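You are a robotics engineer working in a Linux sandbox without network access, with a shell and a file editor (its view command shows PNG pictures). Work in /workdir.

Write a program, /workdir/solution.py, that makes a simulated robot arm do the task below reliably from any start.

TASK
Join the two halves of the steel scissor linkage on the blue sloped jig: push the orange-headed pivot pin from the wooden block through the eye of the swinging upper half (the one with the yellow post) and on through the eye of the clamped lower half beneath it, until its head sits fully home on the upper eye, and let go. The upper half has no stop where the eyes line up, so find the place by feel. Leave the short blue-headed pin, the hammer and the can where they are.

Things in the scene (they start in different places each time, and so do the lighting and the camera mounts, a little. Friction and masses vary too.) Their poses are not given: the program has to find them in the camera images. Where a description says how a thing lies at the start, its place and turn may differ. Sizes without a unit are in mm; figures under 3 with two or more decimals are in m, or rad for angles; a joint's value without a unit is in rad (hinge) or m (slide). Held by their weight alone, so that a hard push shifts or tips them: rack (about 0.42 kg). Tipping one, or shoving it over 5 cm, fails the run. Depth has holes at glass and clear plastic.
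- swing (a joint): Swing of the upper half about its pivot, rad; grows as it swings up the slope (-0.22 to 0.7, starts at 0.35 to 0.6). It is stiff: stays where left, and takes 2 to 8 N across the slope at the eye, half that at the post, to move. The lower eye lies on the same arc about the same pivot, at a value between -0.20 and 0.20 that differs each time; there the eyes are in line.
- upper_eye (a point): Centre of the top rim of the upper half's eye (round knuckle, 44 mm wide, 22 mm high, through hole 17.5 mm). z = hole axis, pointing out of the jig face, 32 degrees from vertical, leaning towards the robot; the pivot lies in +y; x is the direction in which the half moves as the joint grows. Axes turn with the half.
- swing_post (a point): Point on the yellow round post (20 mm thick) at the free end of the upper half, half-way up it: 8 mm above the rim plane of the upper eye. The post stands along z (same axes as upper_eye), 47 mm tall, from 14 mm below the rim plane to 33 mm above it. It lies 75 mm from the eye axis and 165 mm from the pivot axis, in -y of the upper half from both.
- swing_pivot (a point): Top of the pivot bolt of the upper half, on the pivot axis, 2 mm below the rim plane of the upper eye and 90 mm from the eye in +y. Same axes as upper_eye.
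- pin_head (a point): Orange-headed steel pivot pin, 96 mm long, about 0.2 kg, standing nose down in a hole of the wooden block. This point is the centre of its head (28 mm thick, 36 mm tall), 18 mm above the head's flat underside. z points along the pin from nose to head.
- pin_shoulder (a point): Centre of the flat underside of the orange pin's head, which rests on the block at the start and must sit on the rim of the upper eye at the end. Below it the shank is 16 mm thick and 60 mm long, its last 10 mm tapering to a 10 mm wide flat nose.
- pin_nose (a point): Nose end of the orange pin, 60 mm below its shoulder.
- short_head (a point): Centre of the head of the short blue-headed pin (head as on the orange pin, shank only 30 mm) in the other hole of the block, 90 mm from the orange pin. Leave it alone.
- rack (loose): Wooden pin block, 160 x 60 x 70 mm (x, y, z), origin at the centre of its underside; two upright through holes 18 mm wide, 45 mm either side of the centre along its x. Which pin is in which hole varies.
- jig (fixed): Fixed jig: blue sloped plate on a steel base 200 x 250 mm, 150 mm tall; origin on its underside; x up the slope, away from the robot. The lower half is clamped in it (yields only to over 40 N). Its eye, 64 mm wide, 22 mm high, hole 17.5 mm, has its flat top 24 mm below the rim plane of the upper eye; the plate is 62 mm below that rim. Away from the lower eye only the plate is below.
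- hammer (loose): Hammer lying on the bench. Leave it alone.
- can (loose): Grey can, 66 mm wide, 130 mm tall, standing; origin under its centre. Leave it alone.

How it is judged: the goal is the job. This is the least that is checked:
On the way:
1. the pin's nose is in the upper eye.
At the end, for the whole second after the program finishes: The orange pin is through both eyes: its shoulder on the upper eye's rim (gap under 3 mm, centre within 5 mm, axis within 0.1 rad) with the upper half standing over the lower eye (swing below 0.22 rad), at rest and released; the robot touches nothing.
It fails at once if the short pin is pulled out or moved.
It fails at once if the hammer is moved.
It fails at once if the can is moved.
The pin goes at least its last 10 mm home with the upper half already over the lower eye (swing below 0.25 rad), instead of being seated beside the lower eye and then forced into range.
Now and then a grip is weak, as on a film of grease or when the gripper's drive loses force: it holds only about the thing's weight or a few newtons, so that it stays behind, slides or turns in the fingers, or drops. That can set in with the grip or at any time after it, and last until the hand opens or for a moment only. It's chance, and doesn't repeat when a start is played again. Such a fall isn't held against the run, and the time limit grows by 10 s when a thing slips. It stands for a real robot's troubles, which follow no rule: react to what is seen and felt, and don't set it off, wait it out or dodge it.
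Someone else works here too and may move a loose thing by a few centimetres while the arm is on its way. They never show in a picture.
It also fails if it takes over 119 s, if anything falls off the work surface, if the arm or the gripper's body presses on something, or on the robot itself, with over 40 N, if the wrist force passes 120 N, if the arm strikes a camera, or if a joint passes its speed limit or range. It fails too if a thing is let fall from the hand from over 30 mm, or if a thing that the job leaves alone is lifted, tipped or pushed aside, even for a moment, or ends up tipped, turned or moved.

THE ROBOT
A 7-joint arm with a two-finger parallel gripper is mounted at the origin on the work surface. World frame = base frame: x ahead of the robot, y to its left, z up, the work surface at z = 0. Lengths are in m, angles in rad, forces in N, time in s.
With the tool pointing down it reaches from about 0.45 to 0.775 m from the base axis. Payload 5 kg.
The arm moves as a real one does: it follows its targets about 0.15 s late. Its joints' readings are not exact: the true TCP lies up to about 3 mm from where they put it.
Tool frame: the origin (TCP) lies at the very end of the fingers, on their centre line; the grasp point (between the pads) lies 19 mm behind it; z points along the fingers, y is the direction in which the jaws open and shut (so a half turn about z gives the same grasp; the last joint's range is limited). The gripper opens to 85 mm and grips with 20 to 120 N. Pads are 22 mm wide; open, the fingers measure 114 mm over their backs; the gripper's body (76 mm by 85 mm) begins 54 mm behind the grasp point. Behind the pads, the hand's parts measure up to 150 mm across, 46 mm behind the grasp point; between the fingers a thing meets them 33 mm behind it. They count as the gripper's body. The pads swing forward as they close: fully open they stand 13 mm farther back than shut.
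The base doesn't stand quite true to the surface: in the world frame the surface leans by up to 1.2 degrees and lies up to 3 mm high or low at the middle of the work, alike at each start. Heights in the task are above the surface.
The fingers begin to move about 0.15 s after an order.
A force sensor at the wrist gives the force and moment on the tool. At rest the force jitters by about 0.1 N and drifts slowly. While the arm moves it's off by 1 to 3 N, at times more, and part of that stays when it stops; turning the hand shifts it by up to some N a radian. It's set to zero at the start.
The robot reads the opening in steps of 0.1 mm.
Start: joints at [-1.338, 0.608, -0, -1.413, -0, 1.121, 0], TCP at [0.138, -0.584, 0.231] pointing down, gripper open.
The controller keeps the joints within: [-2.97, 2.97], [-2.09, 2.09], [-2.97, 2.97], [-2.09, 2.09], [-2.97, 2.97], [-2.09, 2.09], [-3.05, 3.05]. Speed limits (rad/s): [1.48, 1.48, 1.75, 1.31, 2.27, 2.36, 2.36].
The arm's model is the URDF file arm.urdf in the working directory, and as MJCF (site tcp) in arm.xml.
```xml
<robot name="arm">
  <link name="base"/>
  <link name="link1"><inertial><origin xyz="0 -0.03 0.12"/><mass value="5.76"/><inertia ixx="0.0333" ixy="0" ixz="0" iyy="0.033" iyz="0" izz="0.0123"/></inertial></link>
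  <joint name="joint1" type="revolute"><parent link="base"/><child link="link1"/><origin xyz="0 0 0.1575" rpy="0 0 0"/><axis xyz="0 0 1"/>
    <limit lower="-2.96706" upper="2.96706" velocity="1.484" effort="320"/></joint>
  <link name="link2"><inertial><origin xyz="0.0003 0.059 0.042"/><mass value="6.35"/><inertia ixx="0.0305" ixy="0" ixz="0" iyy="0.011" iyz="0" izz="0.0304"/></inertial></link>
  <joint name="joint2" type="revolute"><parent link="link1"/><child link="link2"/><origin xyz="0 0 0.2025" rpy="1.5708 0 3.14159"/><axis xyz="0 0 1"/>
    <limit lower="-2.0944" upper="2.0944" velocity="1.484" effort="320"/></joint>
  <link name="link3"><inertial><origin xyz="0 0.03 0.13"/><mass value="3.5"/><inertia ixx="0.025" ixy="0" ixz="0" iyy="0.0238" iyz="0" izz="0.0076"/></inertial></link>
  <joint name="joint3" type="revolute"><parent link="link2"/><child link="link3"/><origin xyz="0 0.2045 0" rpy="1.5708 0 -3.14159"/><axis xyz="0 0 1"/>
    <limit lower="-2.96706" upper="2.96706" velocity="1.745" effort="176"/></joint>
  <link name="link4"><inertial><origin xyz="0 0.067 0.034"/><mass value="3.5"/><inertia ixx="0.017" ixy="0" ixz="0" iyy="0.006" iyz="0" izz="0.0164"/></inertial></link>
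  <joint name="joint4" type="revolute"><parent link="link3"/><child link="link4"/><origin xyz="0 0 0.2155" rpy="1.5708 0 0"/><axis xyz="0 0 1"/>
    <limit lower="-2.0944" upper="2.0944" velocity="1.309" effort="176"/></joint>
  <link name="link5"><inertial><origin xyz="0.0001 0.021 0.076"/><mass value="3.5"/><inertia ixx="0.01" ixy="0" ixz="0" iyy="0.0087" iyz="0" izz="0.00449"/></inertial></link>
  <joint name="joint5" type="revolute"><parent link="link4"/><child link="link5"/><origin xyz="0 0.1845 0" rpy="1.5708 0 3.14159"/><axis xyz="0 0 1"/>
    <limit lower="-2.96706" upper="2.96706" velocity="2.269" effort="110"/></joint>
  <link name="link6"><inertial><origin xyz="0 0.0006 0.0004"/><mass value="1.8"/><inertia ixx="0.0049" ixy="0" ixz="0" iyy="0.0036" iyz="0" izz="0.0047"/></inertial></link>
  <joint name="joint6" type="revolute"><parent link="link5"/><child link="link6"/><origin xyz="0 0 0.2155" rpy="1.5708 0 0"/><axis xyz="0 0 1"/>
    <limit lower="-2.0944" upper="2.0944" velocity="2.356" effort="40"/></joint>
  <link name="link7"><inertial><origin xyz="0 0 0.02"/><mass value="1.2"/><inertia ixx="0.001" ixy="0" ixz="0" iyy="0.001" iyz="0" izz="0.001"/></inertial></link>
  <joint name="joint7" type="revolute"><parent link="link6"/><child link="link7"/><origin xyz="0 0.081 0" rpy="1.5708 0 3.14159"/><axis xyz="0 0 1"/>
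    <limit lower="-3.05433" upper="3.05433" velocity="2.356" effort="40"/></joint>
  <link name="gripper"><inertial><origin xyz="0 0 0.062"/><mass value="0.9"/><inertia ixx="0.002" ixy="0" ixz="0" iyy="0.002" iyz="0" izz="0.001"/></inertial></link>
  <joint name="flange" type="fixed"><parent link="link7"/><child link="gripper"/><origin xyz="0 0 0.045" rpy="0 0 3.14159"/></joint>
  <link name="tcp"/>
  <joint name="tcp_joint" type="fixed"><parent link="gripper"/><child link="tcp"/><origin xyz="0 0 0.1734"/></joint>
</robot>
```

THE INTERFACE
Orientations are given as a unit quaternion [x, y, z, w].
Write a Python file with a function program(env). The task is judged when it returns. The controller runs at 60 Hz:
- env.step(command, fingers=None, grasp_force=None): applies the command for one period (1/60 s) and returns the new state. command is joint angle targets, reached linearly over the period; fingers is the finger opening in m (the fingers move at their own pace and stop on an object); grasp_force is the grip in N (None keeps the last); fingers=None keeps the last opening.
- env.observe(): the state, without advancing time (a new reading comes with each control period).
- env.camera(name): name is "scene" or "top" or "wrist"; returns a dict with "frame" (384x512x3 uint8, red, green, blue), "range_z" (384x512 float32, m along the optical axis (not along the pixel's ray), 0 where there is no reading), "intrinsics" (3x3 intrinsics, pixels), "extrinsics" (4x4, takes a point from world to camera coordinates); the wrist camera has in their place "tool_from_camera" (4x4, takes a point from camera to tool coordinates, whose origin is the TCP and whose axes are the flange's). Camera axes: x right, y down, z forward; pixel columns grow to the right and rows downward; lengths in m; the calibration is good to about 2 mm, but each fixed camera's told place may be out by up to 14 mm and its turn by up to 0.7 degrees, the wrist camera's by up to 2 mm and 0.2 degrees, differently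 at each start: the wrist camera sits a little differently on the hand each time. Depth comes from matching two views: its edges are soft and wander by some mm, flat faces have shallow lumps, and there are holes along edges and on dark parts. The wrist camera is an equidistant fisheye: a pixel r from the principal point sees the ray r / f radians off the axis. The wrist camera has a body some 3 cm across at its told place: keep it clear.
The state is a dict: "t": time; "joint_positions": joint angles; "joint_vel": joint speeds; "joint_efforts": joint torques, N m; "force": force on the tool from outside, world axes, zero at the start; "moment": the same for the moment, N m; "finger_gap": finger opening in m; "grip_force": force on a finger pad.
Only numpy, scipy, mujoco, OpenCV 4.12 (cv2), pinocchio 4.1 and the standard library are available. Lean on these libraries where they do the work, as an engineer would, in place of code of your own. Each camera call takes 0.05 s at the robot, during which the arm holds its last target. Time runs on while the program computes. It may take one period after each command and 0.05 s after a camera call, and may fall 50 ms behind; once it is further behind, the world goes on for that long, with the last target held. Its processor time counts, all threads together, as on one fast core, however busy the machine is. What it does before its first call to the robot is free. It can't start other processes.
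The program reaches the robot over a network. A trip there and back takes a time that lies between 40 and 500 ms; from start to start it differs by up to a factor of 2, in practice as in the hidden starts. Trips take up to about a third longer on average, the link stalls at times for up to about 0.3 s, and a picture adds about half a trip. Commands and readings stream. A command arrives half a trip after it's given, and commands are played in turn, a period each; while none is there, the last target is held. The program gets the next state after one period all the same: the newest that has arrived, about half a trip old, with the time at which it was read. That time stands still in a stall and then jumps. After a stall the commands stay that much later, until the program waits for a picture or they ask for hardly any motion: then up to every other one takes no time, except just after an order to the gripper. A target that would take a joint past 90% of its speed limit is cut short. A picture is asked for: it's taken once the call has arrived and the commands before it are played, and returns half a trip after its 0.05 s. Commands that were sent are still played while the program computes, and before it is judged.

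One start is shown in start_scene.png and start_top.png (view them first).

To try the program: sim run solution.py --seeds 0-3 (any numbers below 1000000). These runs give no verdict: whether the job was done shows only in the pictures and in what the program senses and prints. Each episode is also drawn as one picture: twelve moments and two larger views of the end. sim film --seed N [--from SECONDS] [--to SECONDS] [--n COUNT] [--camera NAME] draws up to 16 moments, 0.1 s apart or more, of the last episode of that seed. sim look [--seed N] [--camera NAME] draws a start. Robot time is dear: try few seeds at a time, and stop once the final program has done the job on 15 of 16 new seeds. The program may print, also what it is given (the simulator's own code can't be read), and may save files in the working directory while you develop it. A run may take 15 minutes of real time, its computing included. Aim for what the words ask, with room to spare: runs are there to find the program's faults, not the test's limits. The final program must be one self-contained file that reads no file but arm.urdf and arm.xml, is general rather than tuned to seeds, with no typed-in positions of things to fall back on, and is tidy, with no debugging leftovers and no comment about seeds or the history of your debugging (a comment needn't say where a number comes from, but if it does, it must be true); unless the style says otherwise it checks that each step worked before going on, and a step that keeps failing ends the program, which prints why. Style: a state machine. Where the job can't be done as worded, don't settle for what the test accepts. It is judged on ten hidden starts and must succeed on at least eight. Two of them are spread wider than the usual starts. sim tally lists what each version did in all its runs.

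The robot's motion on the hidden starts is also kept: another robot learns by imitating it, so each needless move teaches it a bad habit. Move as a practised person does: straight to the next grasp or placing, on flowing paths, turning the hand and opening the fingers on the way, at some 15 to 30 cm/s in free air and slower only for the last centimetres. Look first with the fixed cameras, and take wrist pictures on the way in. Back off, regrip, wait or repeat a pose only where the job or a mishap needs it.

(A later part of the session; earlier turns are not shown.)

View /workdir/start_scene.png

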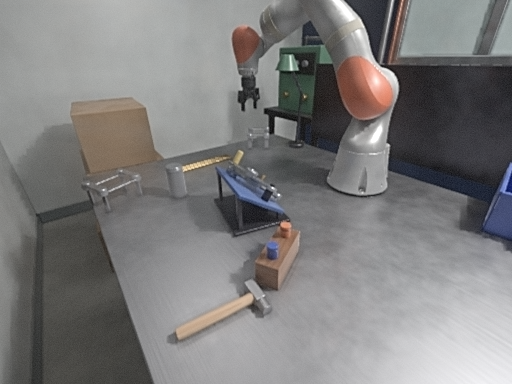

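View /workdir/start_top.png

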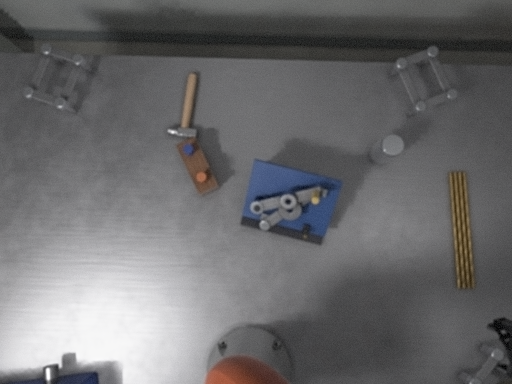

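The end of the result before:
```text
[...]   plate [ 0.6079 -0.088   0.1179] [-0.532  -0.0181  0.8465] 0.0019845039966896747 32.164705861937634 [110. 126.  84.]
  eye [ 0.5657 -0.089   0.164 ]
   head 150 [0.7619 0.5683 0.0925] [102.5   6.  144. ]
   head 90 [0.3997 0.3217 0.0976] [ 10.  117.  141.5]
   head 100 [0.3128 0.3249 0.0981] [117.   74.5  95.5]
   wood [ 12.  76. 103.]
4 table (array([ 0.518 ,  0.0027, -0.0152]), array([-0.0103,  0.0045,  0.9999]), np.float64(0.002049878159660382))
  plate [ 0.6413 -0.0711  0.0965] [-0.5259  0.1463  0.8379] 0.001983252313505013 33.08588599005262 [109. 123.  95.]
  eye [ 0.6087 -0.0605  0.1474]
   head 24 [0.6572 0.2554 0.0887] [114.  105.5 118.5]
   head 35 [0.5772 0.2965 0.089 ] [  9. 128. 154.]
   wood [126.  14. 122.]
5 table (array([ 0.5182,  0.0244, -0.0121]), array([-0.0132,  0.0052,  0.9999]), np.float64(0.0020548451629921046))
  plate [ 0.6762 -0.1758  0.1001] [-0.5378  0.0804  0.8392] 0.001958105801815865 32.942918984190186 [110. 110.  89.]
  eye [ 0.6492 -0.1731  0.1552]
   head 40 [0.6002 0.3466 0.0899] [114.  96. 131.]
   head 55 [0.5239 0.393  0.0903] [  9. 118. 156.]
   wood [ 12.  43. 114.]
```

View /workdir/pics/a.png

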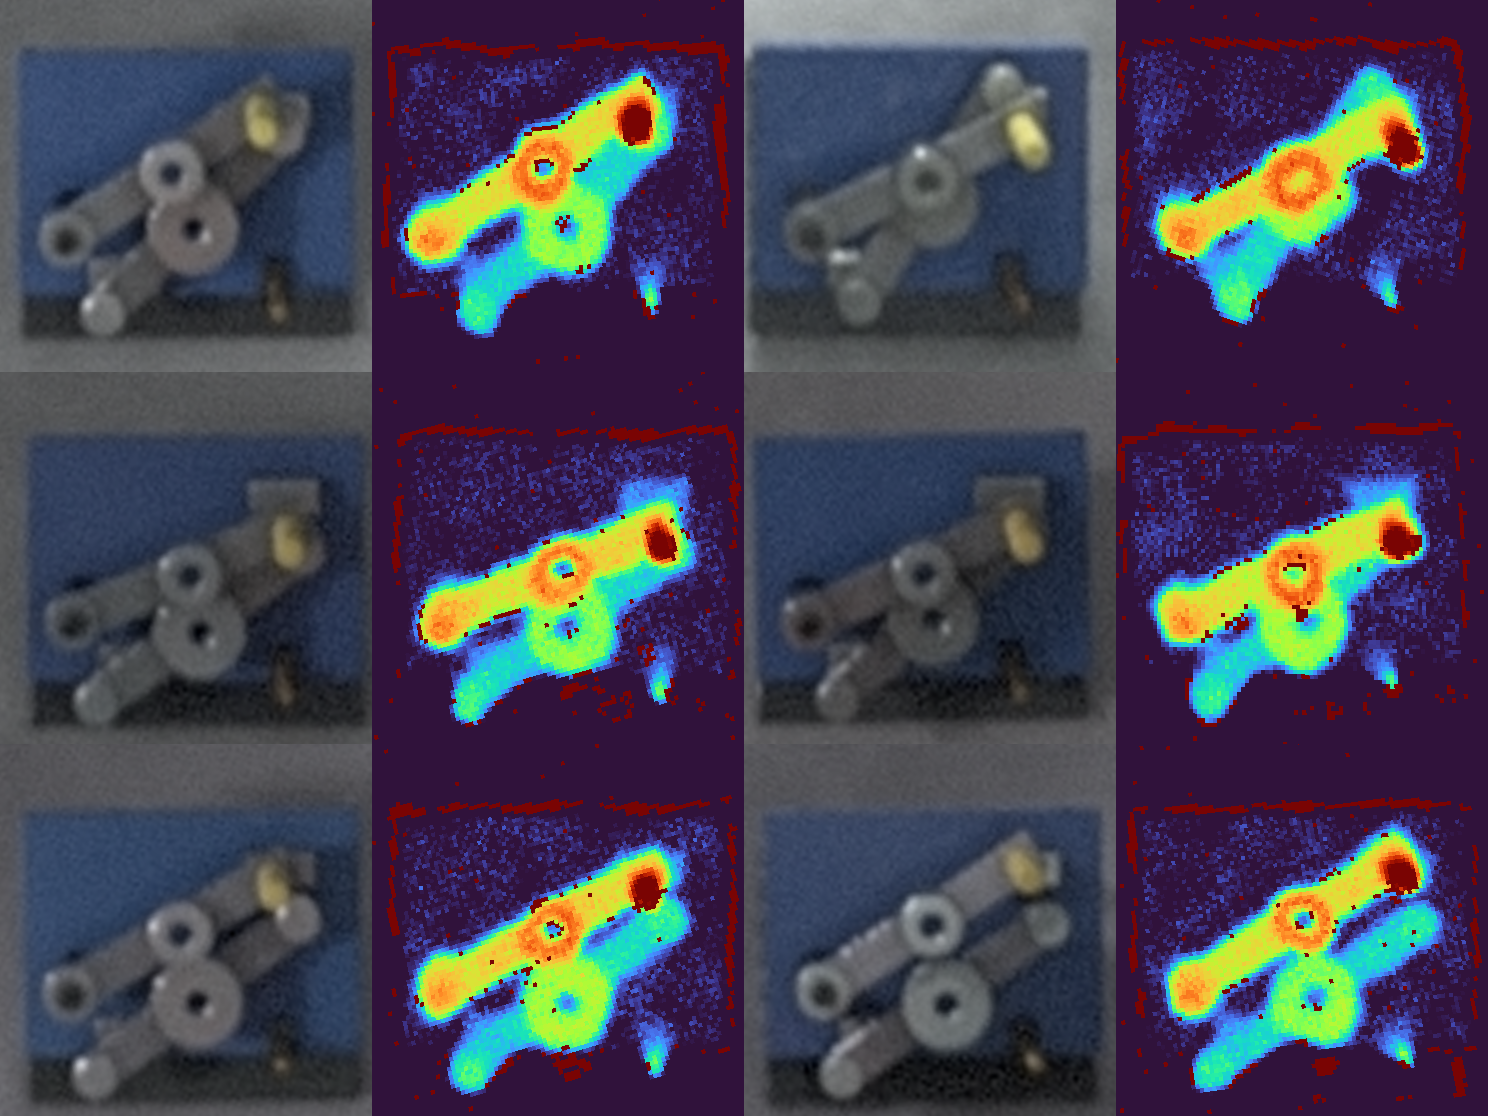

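```bash
cd /workdir; cat > dev/base.py <<'E'
import cv2
import mujoco
import numpy as np
from scipy.interpolate import BSpline, make_interp_spline
from scipy.ndimage import map_coordinates
from scipy.optimize import least_squares, minimize
from scipy.spatial.transform import Rotation

cv2.setNumThreads(1)
DT = 1 / 60
UP = np.array([0.0, 0.0, 1.0])
JOINT_RANGE = np.array([2.97, 2.09, 2.97, 2.09, 2.97, 2.09, 3.05])
JOINT_SPEED = np.array([1.48, 1.48, 1.75, 1.31, 2.27, 2.36, 2.36])


class Abort(Exception):
    """The job cannot go on; the message says why."""


def unit(v):
    return v / np.linalg.norm(v, axis=-1, keepdims=True)


def across(v, axis):
    """The part of v at right angles to a unit axis."""
    return v - np.multiply.outer(v @ axis, axis)


def pose(rotation, position):
    T = np.eye(4)
    T[:3, :3], T[:3, 3] = rotation, position
    return T


def frame(origin, z, x_hint):
    x = unit(across(x_hint, z))
    return pose(np.column_stack([x, np.cross(z, x), z]), origin)


def shifted(T, offset):
    return pose(T[:3, :3], T[:3, 3] + offset)


def apply(T, points):
    return points @ T[:3, :3].T + T[:3, 3]


def line(T, offset, spacing=0.01):
    """Poses along a straight shift of T, without T itself."""
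    count = max(1, int(np.ceil(np.linalg.norm(offset) / spacing)))
    return [shifted(T, offset * k / count) for k in range(1, count + 1)]


def fit_plane(points, tolerances=(0.02, 0.008, 0.004, 0.004)):
    """Trimmed least-squares plane: a point on it, its upward normal and the inlier mask."""
    keep = np.ones(len(points), bool)
    for tolerance in tolerances:
        centre = points[keep].mean(0)
        normal = np.linalg.eigh(np.cov(points[keep].T))[1][:, 0]
        gap = np.abs((points - centre) @ normal)
        keep = gap < max(tolerance, np.median(gap))
    return centre, normal * np.sign(normal[2]), keep


class Kinematics:
    def __init__(self):
        self.model = mujoco.MjModel.from_xml_path("arm.xml")
        self.data = mujoco.MjData(self.model)

    def forward(self, q):
        self.data.qpos[:] = q
        mujoco.mj_kinematics(self.model, self.data)
        return pose(self.data.site_xmat[0].reshape(3, 3), self.data.site_xpos[0])

    def inverse(self, T, q, margin=0.02):
        """Joint angles near q for the tool pose T, elbow up; None if out of reach."""
        q, J = q.copy(), np.zeros((6, 7))
        for _ in range(40):
            now = self.forward(q)
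            error = np.r_[T[:3, 3] - now[:3, 3], cv2.Rodrigues(T[:3, :3] @ now[:3, :3].T)[0][:, 0]]
            if error @ error < 4e-10:
                return q if np.all(np.abs(q) < JOINT_RANGE - margin) else None
            mujoco.mj_comPos(self.model, self.data)
            mujoco.mj_jacSite(self.model, self.data, J[:3], J[3:], 0)
            J[:, 2] = 0
            step = J.T @ np.linalg.solve(J @ J.T + 1e-5 * np.eye(6), error)
            q += step * min(1, 0.4 / np.abs(step).max())
        return None

    def trajectory(self, q, poses, speeds, accel=0.7):
        """One joint target per period along a smooth curve guided by the poses.

        speeds[k] caps the TCP's speed on the stretch that ends at poses[k].
        """
        guides = [q]
        for T in poses:
            guides.append(self.inverse(T, guides[-1]))
            if guides[-1] is None:
                raise Abort(f"the pose at {np.round(T[:3, 3], 3)} is out of reach")
        count, degree = len(guides), min(2, len(poses))
        knots = np.r_[np.zeros(degree), np.linspace(0, 1, count - degree + 1), np.ones(degree)]
        u = np.linspace(0, 1, max(40, 10 * count))
        path = BSpline(knots, np.array(guides), degree)(u)
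        stretch = np.ceil(BSpline(knots, np.arange(count), degree)(u[1:]) - 1e-6).astype(int) - 1
        tcp = np.array([self.forward(p)[:3, 3] for p in path])
        travel = np.linalg.norm(np.diff(tcp, axis=0), axis=1)
        turning = np.max(np.abs(np.diff(path, axis=0)) / (0.6 * JOINT_SPEED), axis=1)
        ds = np.maximum(travel, 0.15 * turning) + 1e-8
        cap = ds / (np.maximum(travel / np.broadcast_to(speeds, len(poses))[stretch], turning) + 1e-7)
        v = np.r_[0, np.minimum(cap[1:], cap[:-1]), 0]
        for k in range(1, len(v)):
            v[k] = min(v[k], np.sqrt(v[k - 1] ** 2 + 2 * accel * ds[k - 1]))
        for k in range(len(v) - 2, -1, -1):
            v[k] = min(v[k], np.sqrt(v[k + 1] ** 2 + 2 * accel * ds[k]))
        s, t = np.r_[0, np.cumsum(ds)], np.r_[0, np.cumsum(2 * ds / (v[1:] + v[:-1]))]
        window = np.hanning(11)
        progress = np.interp(np.arange(-8 * DT, t[-1] + 10 * DT, DT), t, s)
        return make_interp_spline(s, path, k=1)(np.convolve(progress, window / window.sum(), "valid"))
E
cat dev/base.py > dev/ex1.py; cat >> dev/ex1.py <<'E'
import pickle
def cloud(c,T=None):
    K=c['intrinsics'];z=c['range_z'];v,u=np.mgrid[:384,:512];x=(u-K[0,2])/K[0,0];y=(v-K[1,2])/K[1,1]
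    if T is not None:
        r=np.hypot(x,y)+1e-9;k=np.tan(r)/r;x=x*k;y=y*k;X=T@c['tool_from_camera']
    else: X=np.linalg.inv(c['extrinsics'])
    return apply(X,np.stack([x*z,y*z,z],-1))
def hand(sh,a,s,al=.38):
    s=unit(across(s,a));z=-a*np.cos(al)-s*np.sin(al)
    return frame(sh+.026*a+.019*z,z,s)
def program(env):
    kin=Kinematics();S=env.observe();q=S['joint_positions'].copy();q[2]=0;D={'log':[]}
    c=D['top']=env.camera('top');W=cloud(c);z=c['range_z'];hsv=cv2.cvtColor(c['frame'],cv2.COLOR_RGB2HSV)
    ws=(z>0)&(W[...,0]>.25)&(W[...,0]<.85)&(abs(W[...,1])<.6)
    p,n,_=fit_plane(W[ws&(abs(W[...,2])<.04)][::10]);W[...,2]-=p[2];p[2]=0;H=(W-p)@n
    m=ws&(abs(hsv[...,0].astype(int)-110)<12)&(hsv[...,1]>90)
    _,l,st,_=cv2.connectedComponentsWithStats(m.astype('u1'));p,n,_=fit_plane(W[l==1+st[1:,4].argmax()])
    F=frame(p,n,UP);L=apply(np.linalg.inv(F),W)
    eye=W[ws&(np.linalg.norm(L[...,:2],axis=-1)<.06)&(abs(L[...,2]-.062)<.003)].mean(0)
    pin=W[ws&(H>.092)&(H<.125)&(hsv[...,0]<18)&(hsv[...,1]>90)&(W[...,1]>.1)].mean(0)-.034*UP
    def run(ps,sp,**k):
        nonlocal q,S
        for q in kin.trajectory(q,ps,sp): S=env.step(q,**k);D['log'].append((q,S))
    def hold(n,**k):
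        nonlocal S
        for _ in range(n): S=env.step(q,**k);D['log'].append((q,S))
    def pic(name):
        hold(10);c=env.camera('wrist');s=env.observe();c['T']=kin.forward(s['joint_positions']);c['Tc']=kin.forward(q);D[name]=c
        print(name,S['t'],s['t'],np.round((c['T']-c['Tc'])[:3,3]*1e3,2));return c
    az=np.arctan2(pin[1],pin[0])-(.5 if np.hypot(*pin[:2])<.6 else 1.2);s=np.array([np.cos(az),np.sin(az),0])
    G=hand(pin,UP,s);T0=kin.forward(q)
    mid=frame(np.array([.52,-.1,.36]),-UP,np.array([1,-.6,0]))
    run([mid,shifted(G,.08*UP)],.3,fingers=.06)
    c=pic('pre');W=cloud(c,c['T']);m=(c['range_z']>0)&(np.linalg.norm(W[...,:2]-pin[:2],axis=-1)<.06)&(W[...,2]>.09)&(W[...,2]<.125)&(c['frame'][...,0]>1.2*c['frame'][...,2])
    P=W[m];top=np.percentile(P[:,2],80);P=P[P[:,2]>top-.002];pin2=P.mean(0)-.036*UP;print(pin,pin2)
    G=hand(pin2,UP,s);run([shifted(G,.05*UP)]+line(shifted(G,.05*UP),-.05*UP),.1)
    pic('at')
    hold(70,fingers=0,grasp_force=80);print(S['finger_gap'],S['grip_force'],S['force'])
    Hh=hand(eye+.1*n,n,UP);ps=line(G,.08*UP)
    run(ps+[shifted(G,.23*UP),shifted(Hh,.06*UP),Hh],[.1]*len(ps)+[.3]*3)
    pic('hover');hold(30);pic('hover2');print(q,S['force'],S['moment'],S['finger_gap'])
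    pickle.dump(D,open('/workdir/data/e%08d.pkl'%int(abs(D['top']['extrinsics'][0,3])*1e8),'wb'))
E
sim run dev/ex1.py --seeds 0-3; ls pics data
```

```text
seed 0: ran (15.46 s)
  peaks (forces smoothed over 0.04 s; joint_speed as a share of its limit): {'wrist_N': 7.46, 'joint_speed': 0.6}
  printed:
    pre 4.8917 5.5333 [ 0.   -0.05  0.03]
    [0.63820192 0.2755769  0.06873716] [0.62638416 0.27677058 0.06963669]
    at 6.8 7.4167 [-0.01 -0.    0.04]
    0.02596 78.1322193145752 [-0.61794507 -1.73758908  7.10505288]
    hover 12.0083 12.6333 [-0.07  0.01 -0.01]
    hover2 13.2917 13.9333 [-0.08  0.01 -0.07]
    [-0.04261129  0.22517834  0.         -1.93744604 -0.02045007  0.78760798
      0.08903485] [-0.70753823 -0.24020304 -1.97706154] [0.01957196 0.33344686 0.01287319] 0.025842
seed 1: ran (16.0 s)
  peaks (forces smoothed over 0.04 s; joint_speed as a share of its limit): {'wrist_N': 12.07, 'joint_speed': 0.41}
  printed:
    pre 4.7167 5.5417 [ 0.02 -0.02  0.02]
    [0.38321929 0.20761429 0.06713057] [0.39293877 0.19255652 0.06490115]
    at 6.8333 7.7333 [ 0.01 -0.    0.01]
    0.026078 77.8970468044281 [ 1.88121171 -5.11221644 10.35943492]
    hover 12.0833 12.8667 [-0.1   0.04 -0.05]
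    hover2 13.6 14.3917 [-0.1   0.03 -0.1 ]
    [-0.32263477  0.29477093  0.         -1.86426324  0.15384814  0.82390646
     -0.70017494] [ 0.06786623  0.83610606 -2.39697215] [-0.09755321  0.31375135  0.00859049] 0.02596
seed 2: ran (15.47 s)
  peaks (forces smoothed over 0.04 s; joint_speed as a share of its limit): {'wrist_N': 7.21, 'joint_speed': 0.6}
  printed:
    pre 4.9917 5.675 [ 0.   -0.02  0.01]
    [0.61093572 0.31652081 0.06806225] [0.59705784 0.31779079 0.06719567]
    at 6.9583 7.5667 [-0.01 -0.01  0.05]
    0.026078 78.14038395881653 [-0.03931342 -1.67694188  6.22848323]
    hover 11.975 12.65 [-0.05  0.02  0.  ]
    hover2 13.3083 13.9917 [-0.06 -0.   -0.06]
    [ 0.05041168  0.31988608  0.         -1.83260739 -0.08027399  0.7956094
      0.33834267] [-0.011997    0.07164198 -1.34952027] [0.06547448 0.2838079  0.007279  ] 0.025842
seed 3: ran (16.72 s)
  peaks (forces smoothed over 0.04 s; joint_speed as a share of its limit): {'wrist_N': 9.65, 'joint_speed': 0.36}
  printed:
    pre 5.125 5.9333 [ 0.04 -0.03  0.03]
    [0.39914995 0.32077057 0.06169592] [0.40087583 0.33421799 0.06428019]
    at 7.1917 8.05 [ 0.   -0.01  0.01]
    0.02596 78.01178812980652 [ 0.50866348 -1.96452264  8.71794113]
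    hover 12.7 13.6167 [-0.1   0.03 -0.1 ]
    hover2 14.2583 15.1667 [-0.1   0.02 -0.11]
    [-0.19379154  0.29753276  0.         -1.86041652  0.05533147  0.80451385
     -0.25410406] [-0.21028899  0.02523966 -2.74291974] [-0.00685881  0.3324329  -0.00576621] 0.02596
seed 0 drawn, picture: /workdir/pics/film_10_0.png
seed 1 drawn, picture: /workdir/pics/film_10_1.png
seed 2 drawn, picture: /workdir/pics/film_10_2.png
seed 3 drawn, picture: /workdir/pics/film_10_3.png
4 run
data:
e01062107.pkl
e01317985.pkl
e01519358.pkl
e02628450.pkl
s0.pkl
s1.pkl
s2.pkl
s3.pkl
s4.pkl
s5.pkl

pics:
a.png
b.png
c.png
d.png
film_10_0.png
film_10_1.png
film_10_2.png
film_10_3.png
look_1.png
```

```bash
cd /workdir; i=0; for t in 01317985 01519358 02628450 01062107; do mv data/e$t.pkl data/e$i.pkl; i=$((i+1)); done
cat > dev/v3.py <<'E'
import pickle,numpy as np,cv2
o=[];z=[]
for i in range(4):
    d=pickle.load(open(f'data/e{i}.pkl','rb'))
    o.append(np.hstack([d[k]['frame'][...,::-1] for k in('pre','at','hover')]))
    c=d['hover'];h=cv2.applyColorMap(np.clip((c['range_z']-.1)/.25*255,0,255).astype('u1'),cv2.COLORMAP_TURBO);h[c['range_z']==0]=0
    z.append(np.hstack([cv2.resize(a[50:300,90:340],None,fx=3,fy=3,interpolation=0) for a in(c['frame'][...,::-1],h)]))
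cv2.imwrite('pics/a.png',np.vstack(o[:3]));cv2.imwrite('pics/b.png',np.vstack(z[:2]))
E
python dev/v3.py
```

View /workdir/pics/a.png

View /workdir/pics/b.png

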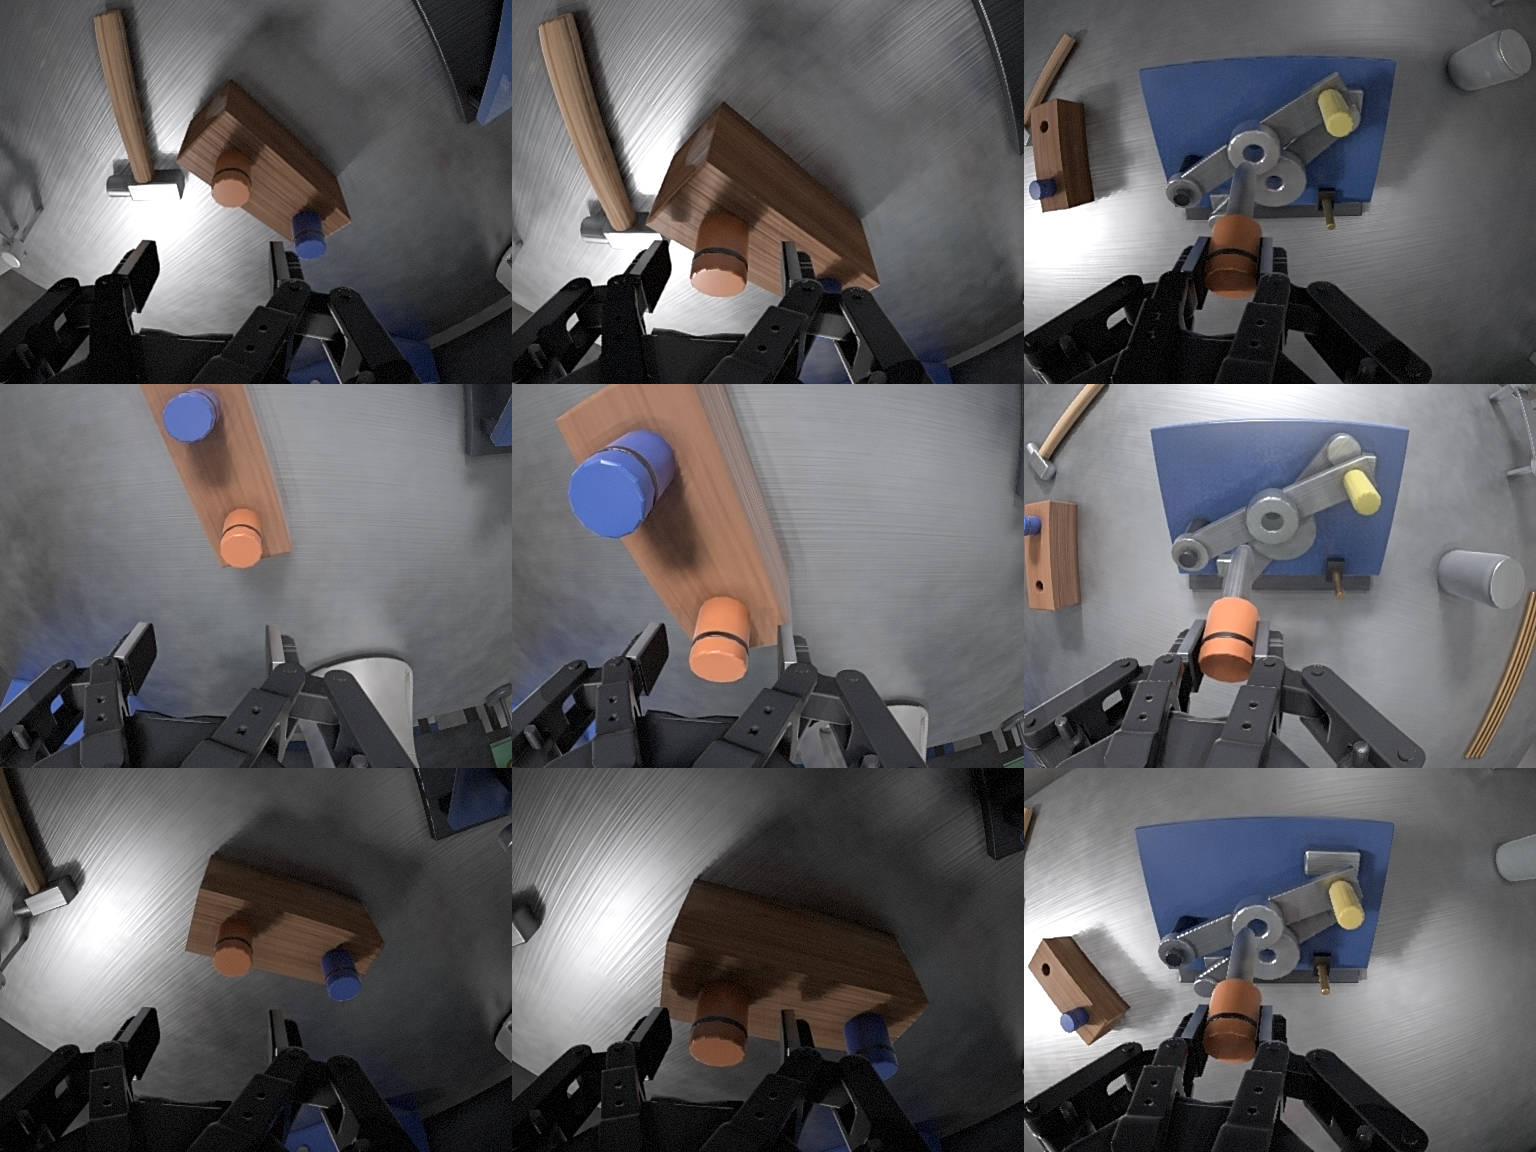

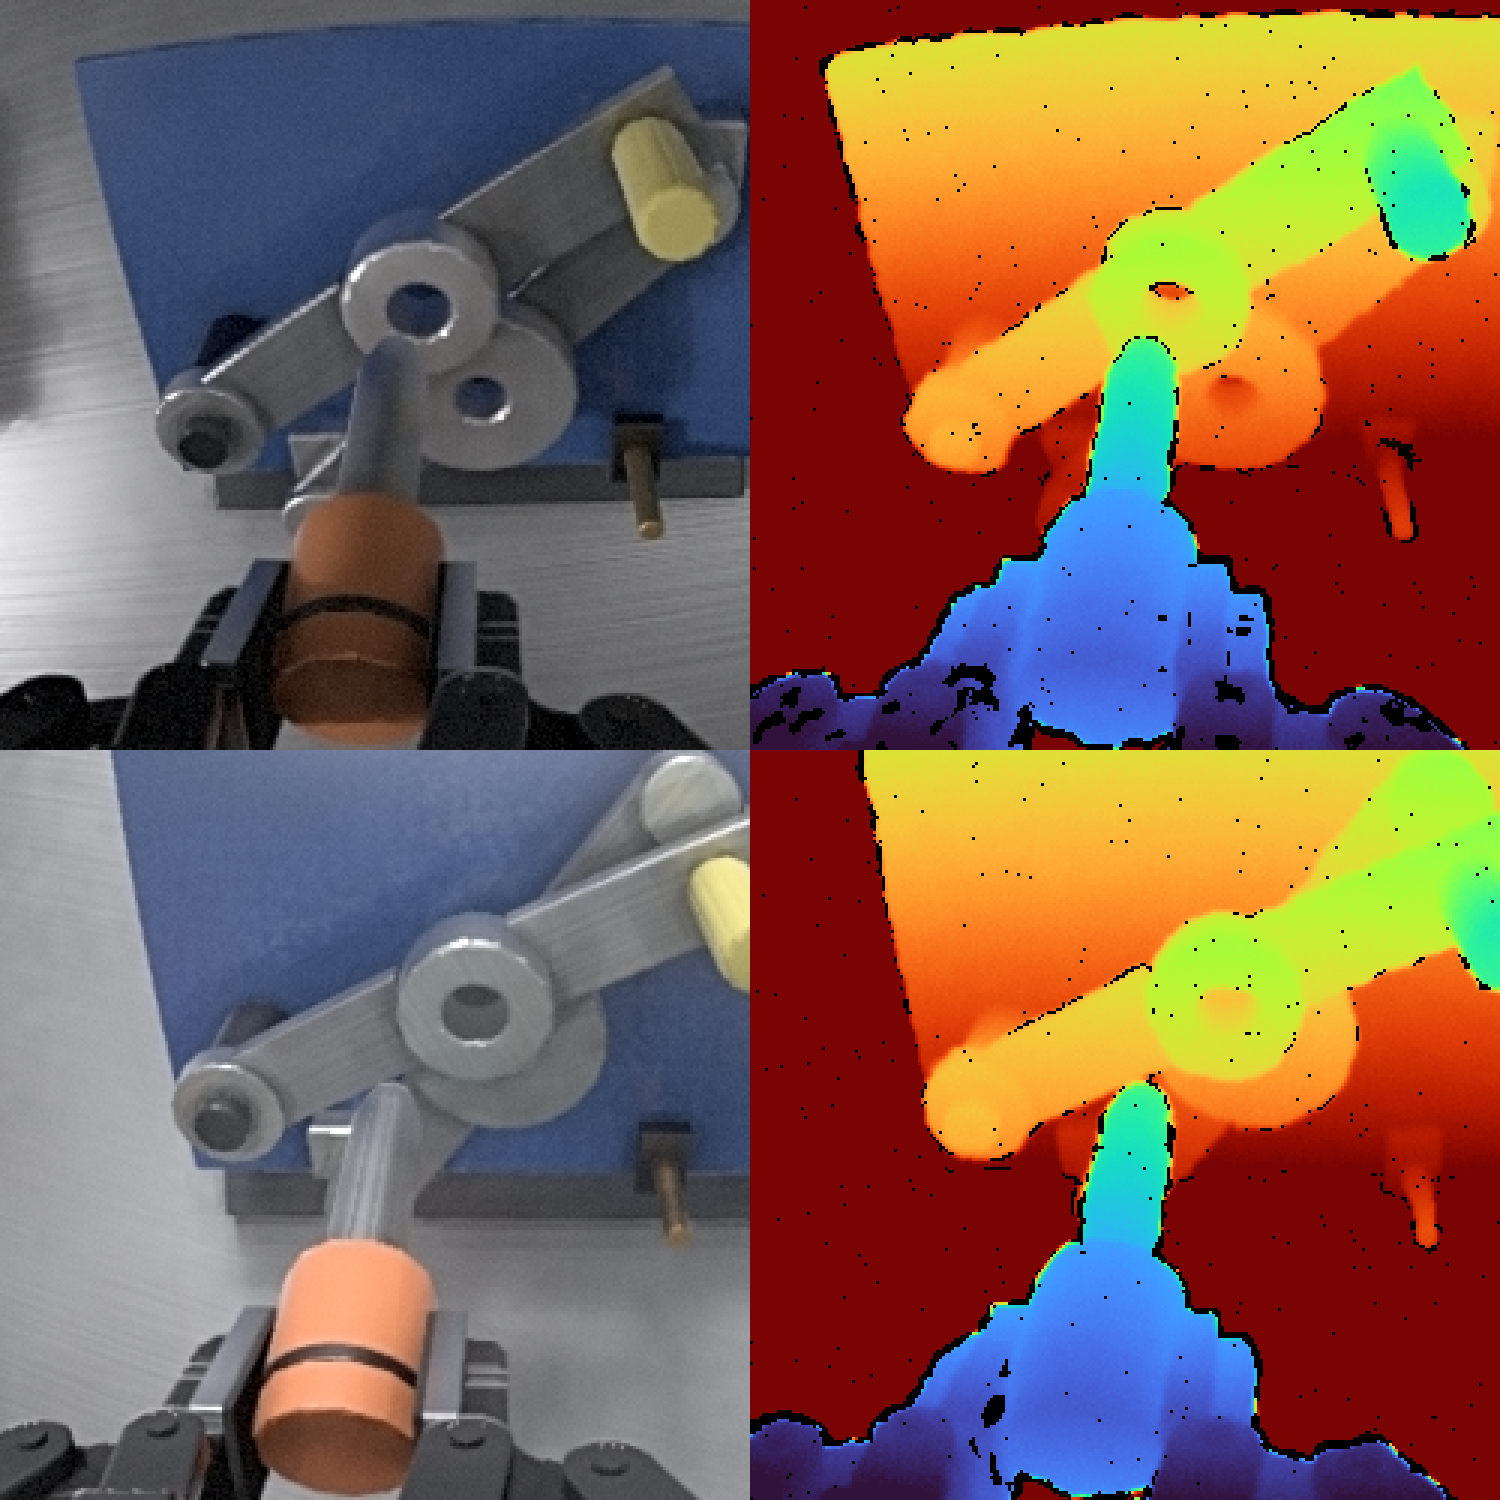

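```bash
cd /workdir; cat > dev/pic.py <<'E'


class Picture:
    """A camera frame with each pixel's place in the world; `tool` is given for the wrist camera."""

    def __init__(self, shot, tool=None):
        self.fisheye = tool is not None
        self.K, self.rgb, depth = shot["intrinsics"], shot["frame"], shot["range_z"]
        self.camera = tool @ shot["tool_from_camera"] if self.fisheye else np.linalg.inv(shot["extrinsics"])
        rows, columns = np.indices(depth.shape)
        x, y = (columns - self.K[0, 2]) / self.K[0, 0], (rows - self.K[1, 2]) / self.K[1, 1]
        if self.fisheye:
            angle = np.hypot(x, y) + 1e-9
            x, y = np.array([x, y]) * np.tan(angle) / angle
        self.points = apply(self.camera, np.stack([x * depth, y * depth, depth], -1))
        self.valid = depth > 0
        self.hsv = cv2.cvtColor(cv2.blur(self.rgb, (3, 3)), cv2.COLOR_RGB2HSV)

    def coloured(self, hue, spread, saturation):
        off_hue = np.abs((self.hsv[..., 0].astype(int) - hue + 90) % 180 - 90)
        return self.valid & (off_hue <= spread) & (self.hsv[..., 1] >= saturation)

    def project(self, points):
        """Pixel (rows, columns) of world points."""
        p = apply(np.linalg.inv(self.camera), points)
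        r = np.hypot(p[..., 0], p[..., 1]) + 1e-9
        scale = np.arctan2(r, p[..., 2]) / r if self.fisheye else 1 / p[..., 2]
        return np.array([self.K[1, 1] * scale * p[..., 1] + self.K[1, 2],
                         self.K[0, 0] * scale * p[..., 0] + self.K[0, 2]])
E
cat > dev/v4.py <<'E'
exec(open('dev/base.py').read()+open('dev/pic.py').read())
import pickle
np.set_printoptions(precision=4,suppress=True)
o=[]
for i in range(4):
    d=pickle.load(open(f'data/e{i}.pkl','rb'))
    for nm in('hover2','hover'):
        c=d[nm];P=Picture(c,c['T'])
        _,l,st,_=cv2.connectedComponentsWithStats(P.coloured(110,12,80).astype('u1'));Q=P.points[l==1+st[1:,4].argmax()];p,n,k=fit_plane(Q,(.01,.004,.002,.002))
        t=fit_plane(P.points[P.valid&(abs(P.points[...,2])<.02)&(np.linalg.norm(P.points-p,axis=-1)<.35)])
        print(i,n,np.degrees(np.arccos(n@t[1])),((Q[k]-p)@n).std(),t[:2])
    F=frame(p,n,UP);L=apply(np.linalg.inv(F),P.points)
    m=P.valid&(np.linalg.norm(L[...,:2],axis=-1)<.13);h,e=np.histogram(L[m][:,2]*1e3,np.arange(20,100,.5));print([(float(e[j]+.25),int(h[j])) for j in range(2,len(h)-2) if h[j]==h[j-2:j+3].max() and h[j]>80])
    g=np.arange(-.125,.125,.0005);r=[]
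    for hh in(.062,.056,.095):
        G=apply(F,np.stack(np.broadcast_arrays(-g[100:-60,None],-g[None],hh),-1));uv=P.project(G).astype('f4')
        r.append(cv2.remap(P.rgb[...,::-1] if hh!=.056 else cv2.applyColorMap(np.clip((L[...,2]-.02)/.05*255,0,255).astype('u1'),cv2.COLORMAP_TURBO),uv[1],uv[0],cv2.INTER_LINEAR))
    o.append(np.hstack(r))
cv2.imwrite('pics/a.png',np.vstack(o))
kin=Kinematics()
for q,s in d['log'][::12]: print('%.2f'%s['t'],kin.forward(q)[:3,3],kin.forward(s['joint_positions'])[:3,3],s['force'].round(1),s['moment'].round(2),s['finger_gap'],round(s['grip_force']))
E
python dev/v4.py
```

View /workdir/pics/a.png

```text
0 [-0.5414  0.054   0.839 ] 32.04765390549899 0.0007428813681458253 (array([ 0.5581, -0.0682,  0.0021]), array([-0.0155,  0.006 ,  0.9999]))
0 [-0.5413  0.054   0.8391] 32.00624625931207 0.0007451267264563938 (array([ 0.5583, -0.0684,  0.0013]), array([-0.016 ,  0.0063,  0.9999]))
[(24.25, 253), (38.25, 413), (47.75, 881), (51.75, 162), (61.75, 323), (93.75, 119)]
1 [-0.5207 -0.1362  0.8428] 31.916283970204613 0.000742797431132416 (array([ 0.5552, -0.0724, -0.0012]), array([-0.0141,  0.0086,  0.9999]))
1 [-0.5208 -0.1372  0.8426] 31.90597443911144 0.0007568328219063291 (array([ 0.5558, -0.0731, -0.0021]), array([-0.0148,  0.009 ,  0.9999]))
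[(24.25, 148), (30.25, 163), (38.25, 313), (47.75, 880), (51.75, 180), (62.25, 416), (94.75, 98)]
2 [-0.5291  0.1312  0.8384] 32.01467980421555 0.0007407675142138721 (array([ 0.6002, -0.0407, -0.0016]), array([-0.0159,  0.0098,  0.9998]))
2 [-0.5301  0.1312  0.8377] 32.03157269273248 0.0007457390322576109 (array([ 0.601 , -0.041 , -0.0032]), array([-0.0167,  0.0104,  0.9998]))
[(23.75, 302), (38.25, 314), (48.25, 849), (51.75, 161), (62.25, 300), (94.75, 99)]
3 [-0.5419 -0.0232  0.8401] 32.03324241113707 0.0007550367701690722 (array([ 0.5763, -0.1111,  0.0006]), array([-0.0146,  0.0075,  0.9999]))
3 [-0.543  -0.0222  0.8395] 32.05002528762181 0.0007595992220746352 (array([ 0.5769, -0.1111, -0.001 ]), array([-0.0155,  0.008 ,  0.9998]))
[(24.25, 327), (38.25, 310), (47.75, 854), (51.75, 155), (61.75, 369), (94.75, 102)]
0.59 [ 0.1385 -0.5838  0.2313] [ 0.1384 -0.5838  0.2313] [-0.  0.  0.] [-0.02  0.   -0.03] 0.085432 0
0.77 [ 0.1541 -0.5785  0.2345] [ 0.1384 -0.5838  0.2313] [ 0. -0. -0.] [0.01 0.01 0.01] 0.085432 0
0.97 [ 0.1791 -0.5689  0.2396] [ 0.1384 -0.5838  0.2313] [ 0.  0. -0.] [ 0.   -0.02 -0.  ] 0.085432 0
1.13 [ 0.2288 -0.5459  0.2491] [ 0.1384 -0.5838  0.2313] [0. 0. 0.] [-0.02 -0.    0.02] 0.085432 0
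1.39 [ 0.2799 -0.5157  0.258 ] [ 0.1465 -0.5811  0.233 ] [-1.4 -0.4  0.5] [-0.02  0.03  0.02] 0.067496 0
1.59 [ 0.3277 -0.4804  0.2656] [ 0.1647 -0.5746  0.2367] [-2.1 -2.   1.1] [-0.02  0.08  0.  ] 0.059944 0
1.79 [ 0.3719 -0.4402  0.2717] [ 0.2029 -0.5586  0.2442] [ 0.3 -1.9  0.4] [-0.02  0.03  0.01] 0.059944 0
1.98 [ 0.4118 -0.3957  0.2763] [ 0.2492 -0.5347  0.2527] [ 0.5 -1.6  0.7] [-0.02  0.    0.01] 0.059944 0
2.19 [ 0.4469 -0.3472  0.2793] [ 0.3029 -0.4997  0.2617] [-0.4  0.2 -1.3] [-0.03 -0.02  0.  ] 0.059944 0
2.38 [ 0.4769 -0.2952  0.2805] [ 0.3472 -0.4637  0.2683] [-1.2  1.   2.1] [-0.03 -0.01 -0.01] 0.059944 0
2.58 [ 0.5014 -0.2405  0.28  ] [ 0.3896 -0.4216  0.2737] [ 0.9 -1.  -2. ] [-0.01 -0.01  0.  ] 0.059944 0
2.79 [ 0.52   -0.1835  0.2776] [ 0.429  -0.3733  0.2777] [ 0.3 -1.2  0.3] [-0.05 -0.04  0.02] 0.059944 0
2.97 [ 0.5324 -0.125   0.2732] [ 0.458  -0.3295  0.2797] [ 1.  -1.6 -1.3] [-0.03 -0.04 -0.01] 0.059944 0
3.17 [ 0.5386 -0.0657  0.2668] [ 0.486  -0.2767  0.2804] [-0.6  1.7 -1.1] [-0.04 -0.05 -0.01] 0.059944 0
3.33 [ 0.5384 -0.0063  0.2583] [ 0.5021 -0.2388  0.2798] [ 1.  -2.7 -0.3] [-0.07 -0.05 -0.  ] 0.059944 0
3.56 [0.5316 0.0523 0.2476] [ 0.5221 -0.1755  0.2769] [-1.2  0.6  1. ] [-0.07 -0.09  0.01] 0.059944 0
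3.79 [0.5185 0.1094 0.2346] [ 0.535  -0.107   0.2713] [1.1 1.9 0.2] [-0.08 -0.09 -0.  ] 0.059944 0
3.98 [0.4992 0.164  0.2194] [ 0.5392 -0.0501  0.2646] [ 1.1 -1.6  1.1] [-0.09 -0.15 -0.  ] 0.059944 0
4.17 [0.4739 0.2154 0.2016] [0.5375 0.0067 0.2559] [ 1.4  0.5 -0.7] [-0.07 -0.19  0.  ] 0.059944 0
4.37 [0.443  0.2627 0.1816] [0.5298 0.0627 0.2452] [ 0.4 -1.7  0.4] [-0.08 -0.21 -0.02] 0.059944 0
4.59 [0.4124 0.2994 0.1624] [0.5134 0.1263 0.23  ] [1.  0.6 0.9] [-0.07 -0.24 -0.01] 0.059944 0
4.78 [0.3979 0.3141 0.1535] [0.4932 0.1779 0.2147] [-0.2 -1.1 -0.3] [-0.03 -0.3   0.  ] 0.059944 0
4.97 [0.3922 0.3195 0.1501] [0.4676 0.2262 0.1972] [-0.7  0.4 -0.2] [-0.03 -0.32 -0.01] 0.059944 0
5.98 [0.3922 0.3197 0.1496] [0.3922 0.3195 0.1501] [-0.2 -0.   0. ] [ 0.08 -0.41  0.01] 0.059944 0
6.19 [0.3931 0.3251 0.1387] [0.3922 0.3195 0.15  ] [-0.1 -0.1  0. ] [ 0.08 -0.41  0.  ] 0.059944 0
6.38 [0.3939 0.3326 0.1202] [0.3922 0.3195 0.15  ] [-0.2 -0.1 -0.1] [ 0.06 -0.41  0.01] 0.059944 0
6.60 [0.394  0.333  0.1002] [0.3923 0.3196 0.1499] [-0.1 -0.2  0.7] [ 0.07 -0.38 -0.  ] 0.059944 0
6.80 [0.394  0.333  0.0803] [0.3928 0.3227 0.1438] [ 0.1 -0.3  0.1] [ 0.05 -0.42  0.01] 0.059944 0
7.01 [0.3939 0.333  0.0726] [0.3936 0.3296 0.1283] [ 0.9 -0.1  0.1] [ 0.07 -0.38  0.  ] 0.059944 0
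8.07 [0.3939 0.333  0.0726] [0.3939 0.333  0.0726] [-0.2 -0.  -0.1] [ 0.07 -0.4  -0.01] 0.059944 0
8.25 [0.3939 0.333  0.0726] [0.3939 0.333  0.0726] [-0.2 -0.  -0.1] [ 0.05 -0.41  0.  ] 0.059944 0
8.43 [0.3939 0.333  0.0726] [0.3939 0.333  0.0726] [-0.3 -0.1 -0.1] [ 0.06 -0.41  0.01] 0.059944 0
8.61 [0.3939 0.333  0.0726] [0.3939 0.333  0.0726] [-0.2 -0.1 -0.1] [ 0.07 -0.42  0.  ] 0.059944 0
8.84 [0.3939 0.333  0.0726] [0.3939 0.333  0.0726] [-0.4 -0.1 -0.2] [ 0.07 -0.4  -0.  ] 0.048026 0
9.03 [0.3939 0.333  0.0726] [0.394  0.3329 0.0729] [ 0.4 -1.8  8.5] [-0.53  0.08  0.15] 0.02596 78
9.23 [0.3939 0.333  0.0728] [0.394  0.3329 0.0729] [ 0.5 -1.9  8.8] [-0.51  0.1   0.15] 0.02596 78
9.46 [0.394  0.333  0.0838] [0.394  0.3329 0.0729] [ 0.4 -1.9  8.9] [-0.51  0.08  0.17] 0.02596 78
9.65 [0.394  0.333  0.1038] [0.394  0.3329 0.0729] [ 0.5 -2.   8.8] [-0.51  0.08  0.18] 0.02596 78
9.78 [0.394  0.333  0.1238] [0.394  0.3329 0.0729] [ 0.5 -1.9  8.9] [-0.51  0.08  0.17] 0.02596 78
10.04 [0.394  0.333  0.1438] [0.3939 0.3329 0.0759] [-0.3  0.7 -4.3] [ 0.12 -0.64  0.01] 0.02596 79
10.19 [0.3952 0.334  0.1637] [0.3939 0.333  0.0872] [-0.2  0.3 -3.2] [ 0.1  -0.62  0.01] 0.02596 79
10.46 [0.3969 0.3356 0.1926] [0.394  0.333  0.1132] [-1.6 -0.5 -3. ] [ 0.1  -0.61 -0.01] 0.02596 79
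10.67 [0.4003 0.3327 0.2456] [0.394  0.333  0.1328] [-0.7  0.  -3.7] [ 0.11 -0.6   0.  ] 0.02596 79
10.87 [0.4267 0.2941 0.2805] [0.3944 0.3334 0.1516] [-0.7  0.  -3.3] [ 0.1  -0.61  0.01] 0.02596 79
11.05 [0.4558 0.2433 0.2932] [0.3957 0.3345 0.1712] [-0.7  0.1 -2.9] [ 0.09 -0.61  0.02] 0.02596 79
11.27 [0.48   0.1887 0.2982] [0.3975 0.3359 0.209 ] [-1.1  0.8 -5. ] [ 0.15 -0.65 -0.01] 0.02596 79
11.43 [0.4979 0.1315 0.2996] [0.4056 0.3261 0.2507] [-1.1  2.9 -0.1] [ 0.22 -0.46 -0.06] 0.02596 79
11.65 [0.5091 0.0725 0.2989] [0.4343 0.2827 0.2825] [ 1.5 -1.5 -2.6] [ 0.03 -0.49 -0.01] 0.02596 79
11.87 [0.5132 0.0129 0.2949] [0.464  0.2269 0.2945] [ 2.6  1.5 -3.7] [-0.07 -0.39  0.01] 0.02596 79
12.03 [ 0.5103 -0.0453  0.2839] [0.4821 0.1832 0.298 ] [ 1.1 -0.6 -3.5] [-0.12 -0.29 -0.01] 0.02596 79
12.26 [ 0.5043 -0.0815  0.2614] [0.5015 0.1161 0.2993] [-0.7  1.  -0.6] [-0.15 -0.13 -0.01] 0.02596 79
12.43 [ 0.5025 -0.0863  0.2468] [0.5098 0.0668 0.2982] [ 0.7  0.6 -3.7] [-0.14 -0.04 -0.01] 0.02596 79
12.62 [ 0.5024 -0.0864  0.2456] [0.5132 0.0071 0.2934] [ 0.3 -0.8 -2.3] [-0.12  0.08  0.01] 0.02596 79
13.78 [ 0.5024 -0.0864  0.2456] [ 0.5023 -0.0864  0.2455] [-0.2 -0.  -2.8] [-0.02  0.32  0.  ] 0.02596 79
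13.98 [ 0.5024 -0.0864  0.2456] [ 0.5023 -0.0864  0.2455] [-0.2  0.  -2.8] [-0.    0.32 -0.01] 0.02596 79
14.18 [ 0.5024 -0.0864  0.2456] [ 0.5023 -0.0864  0.2455] [-0.3  0.  -2.7] [-0.    0.31 -0.01] 0.02596 79
```

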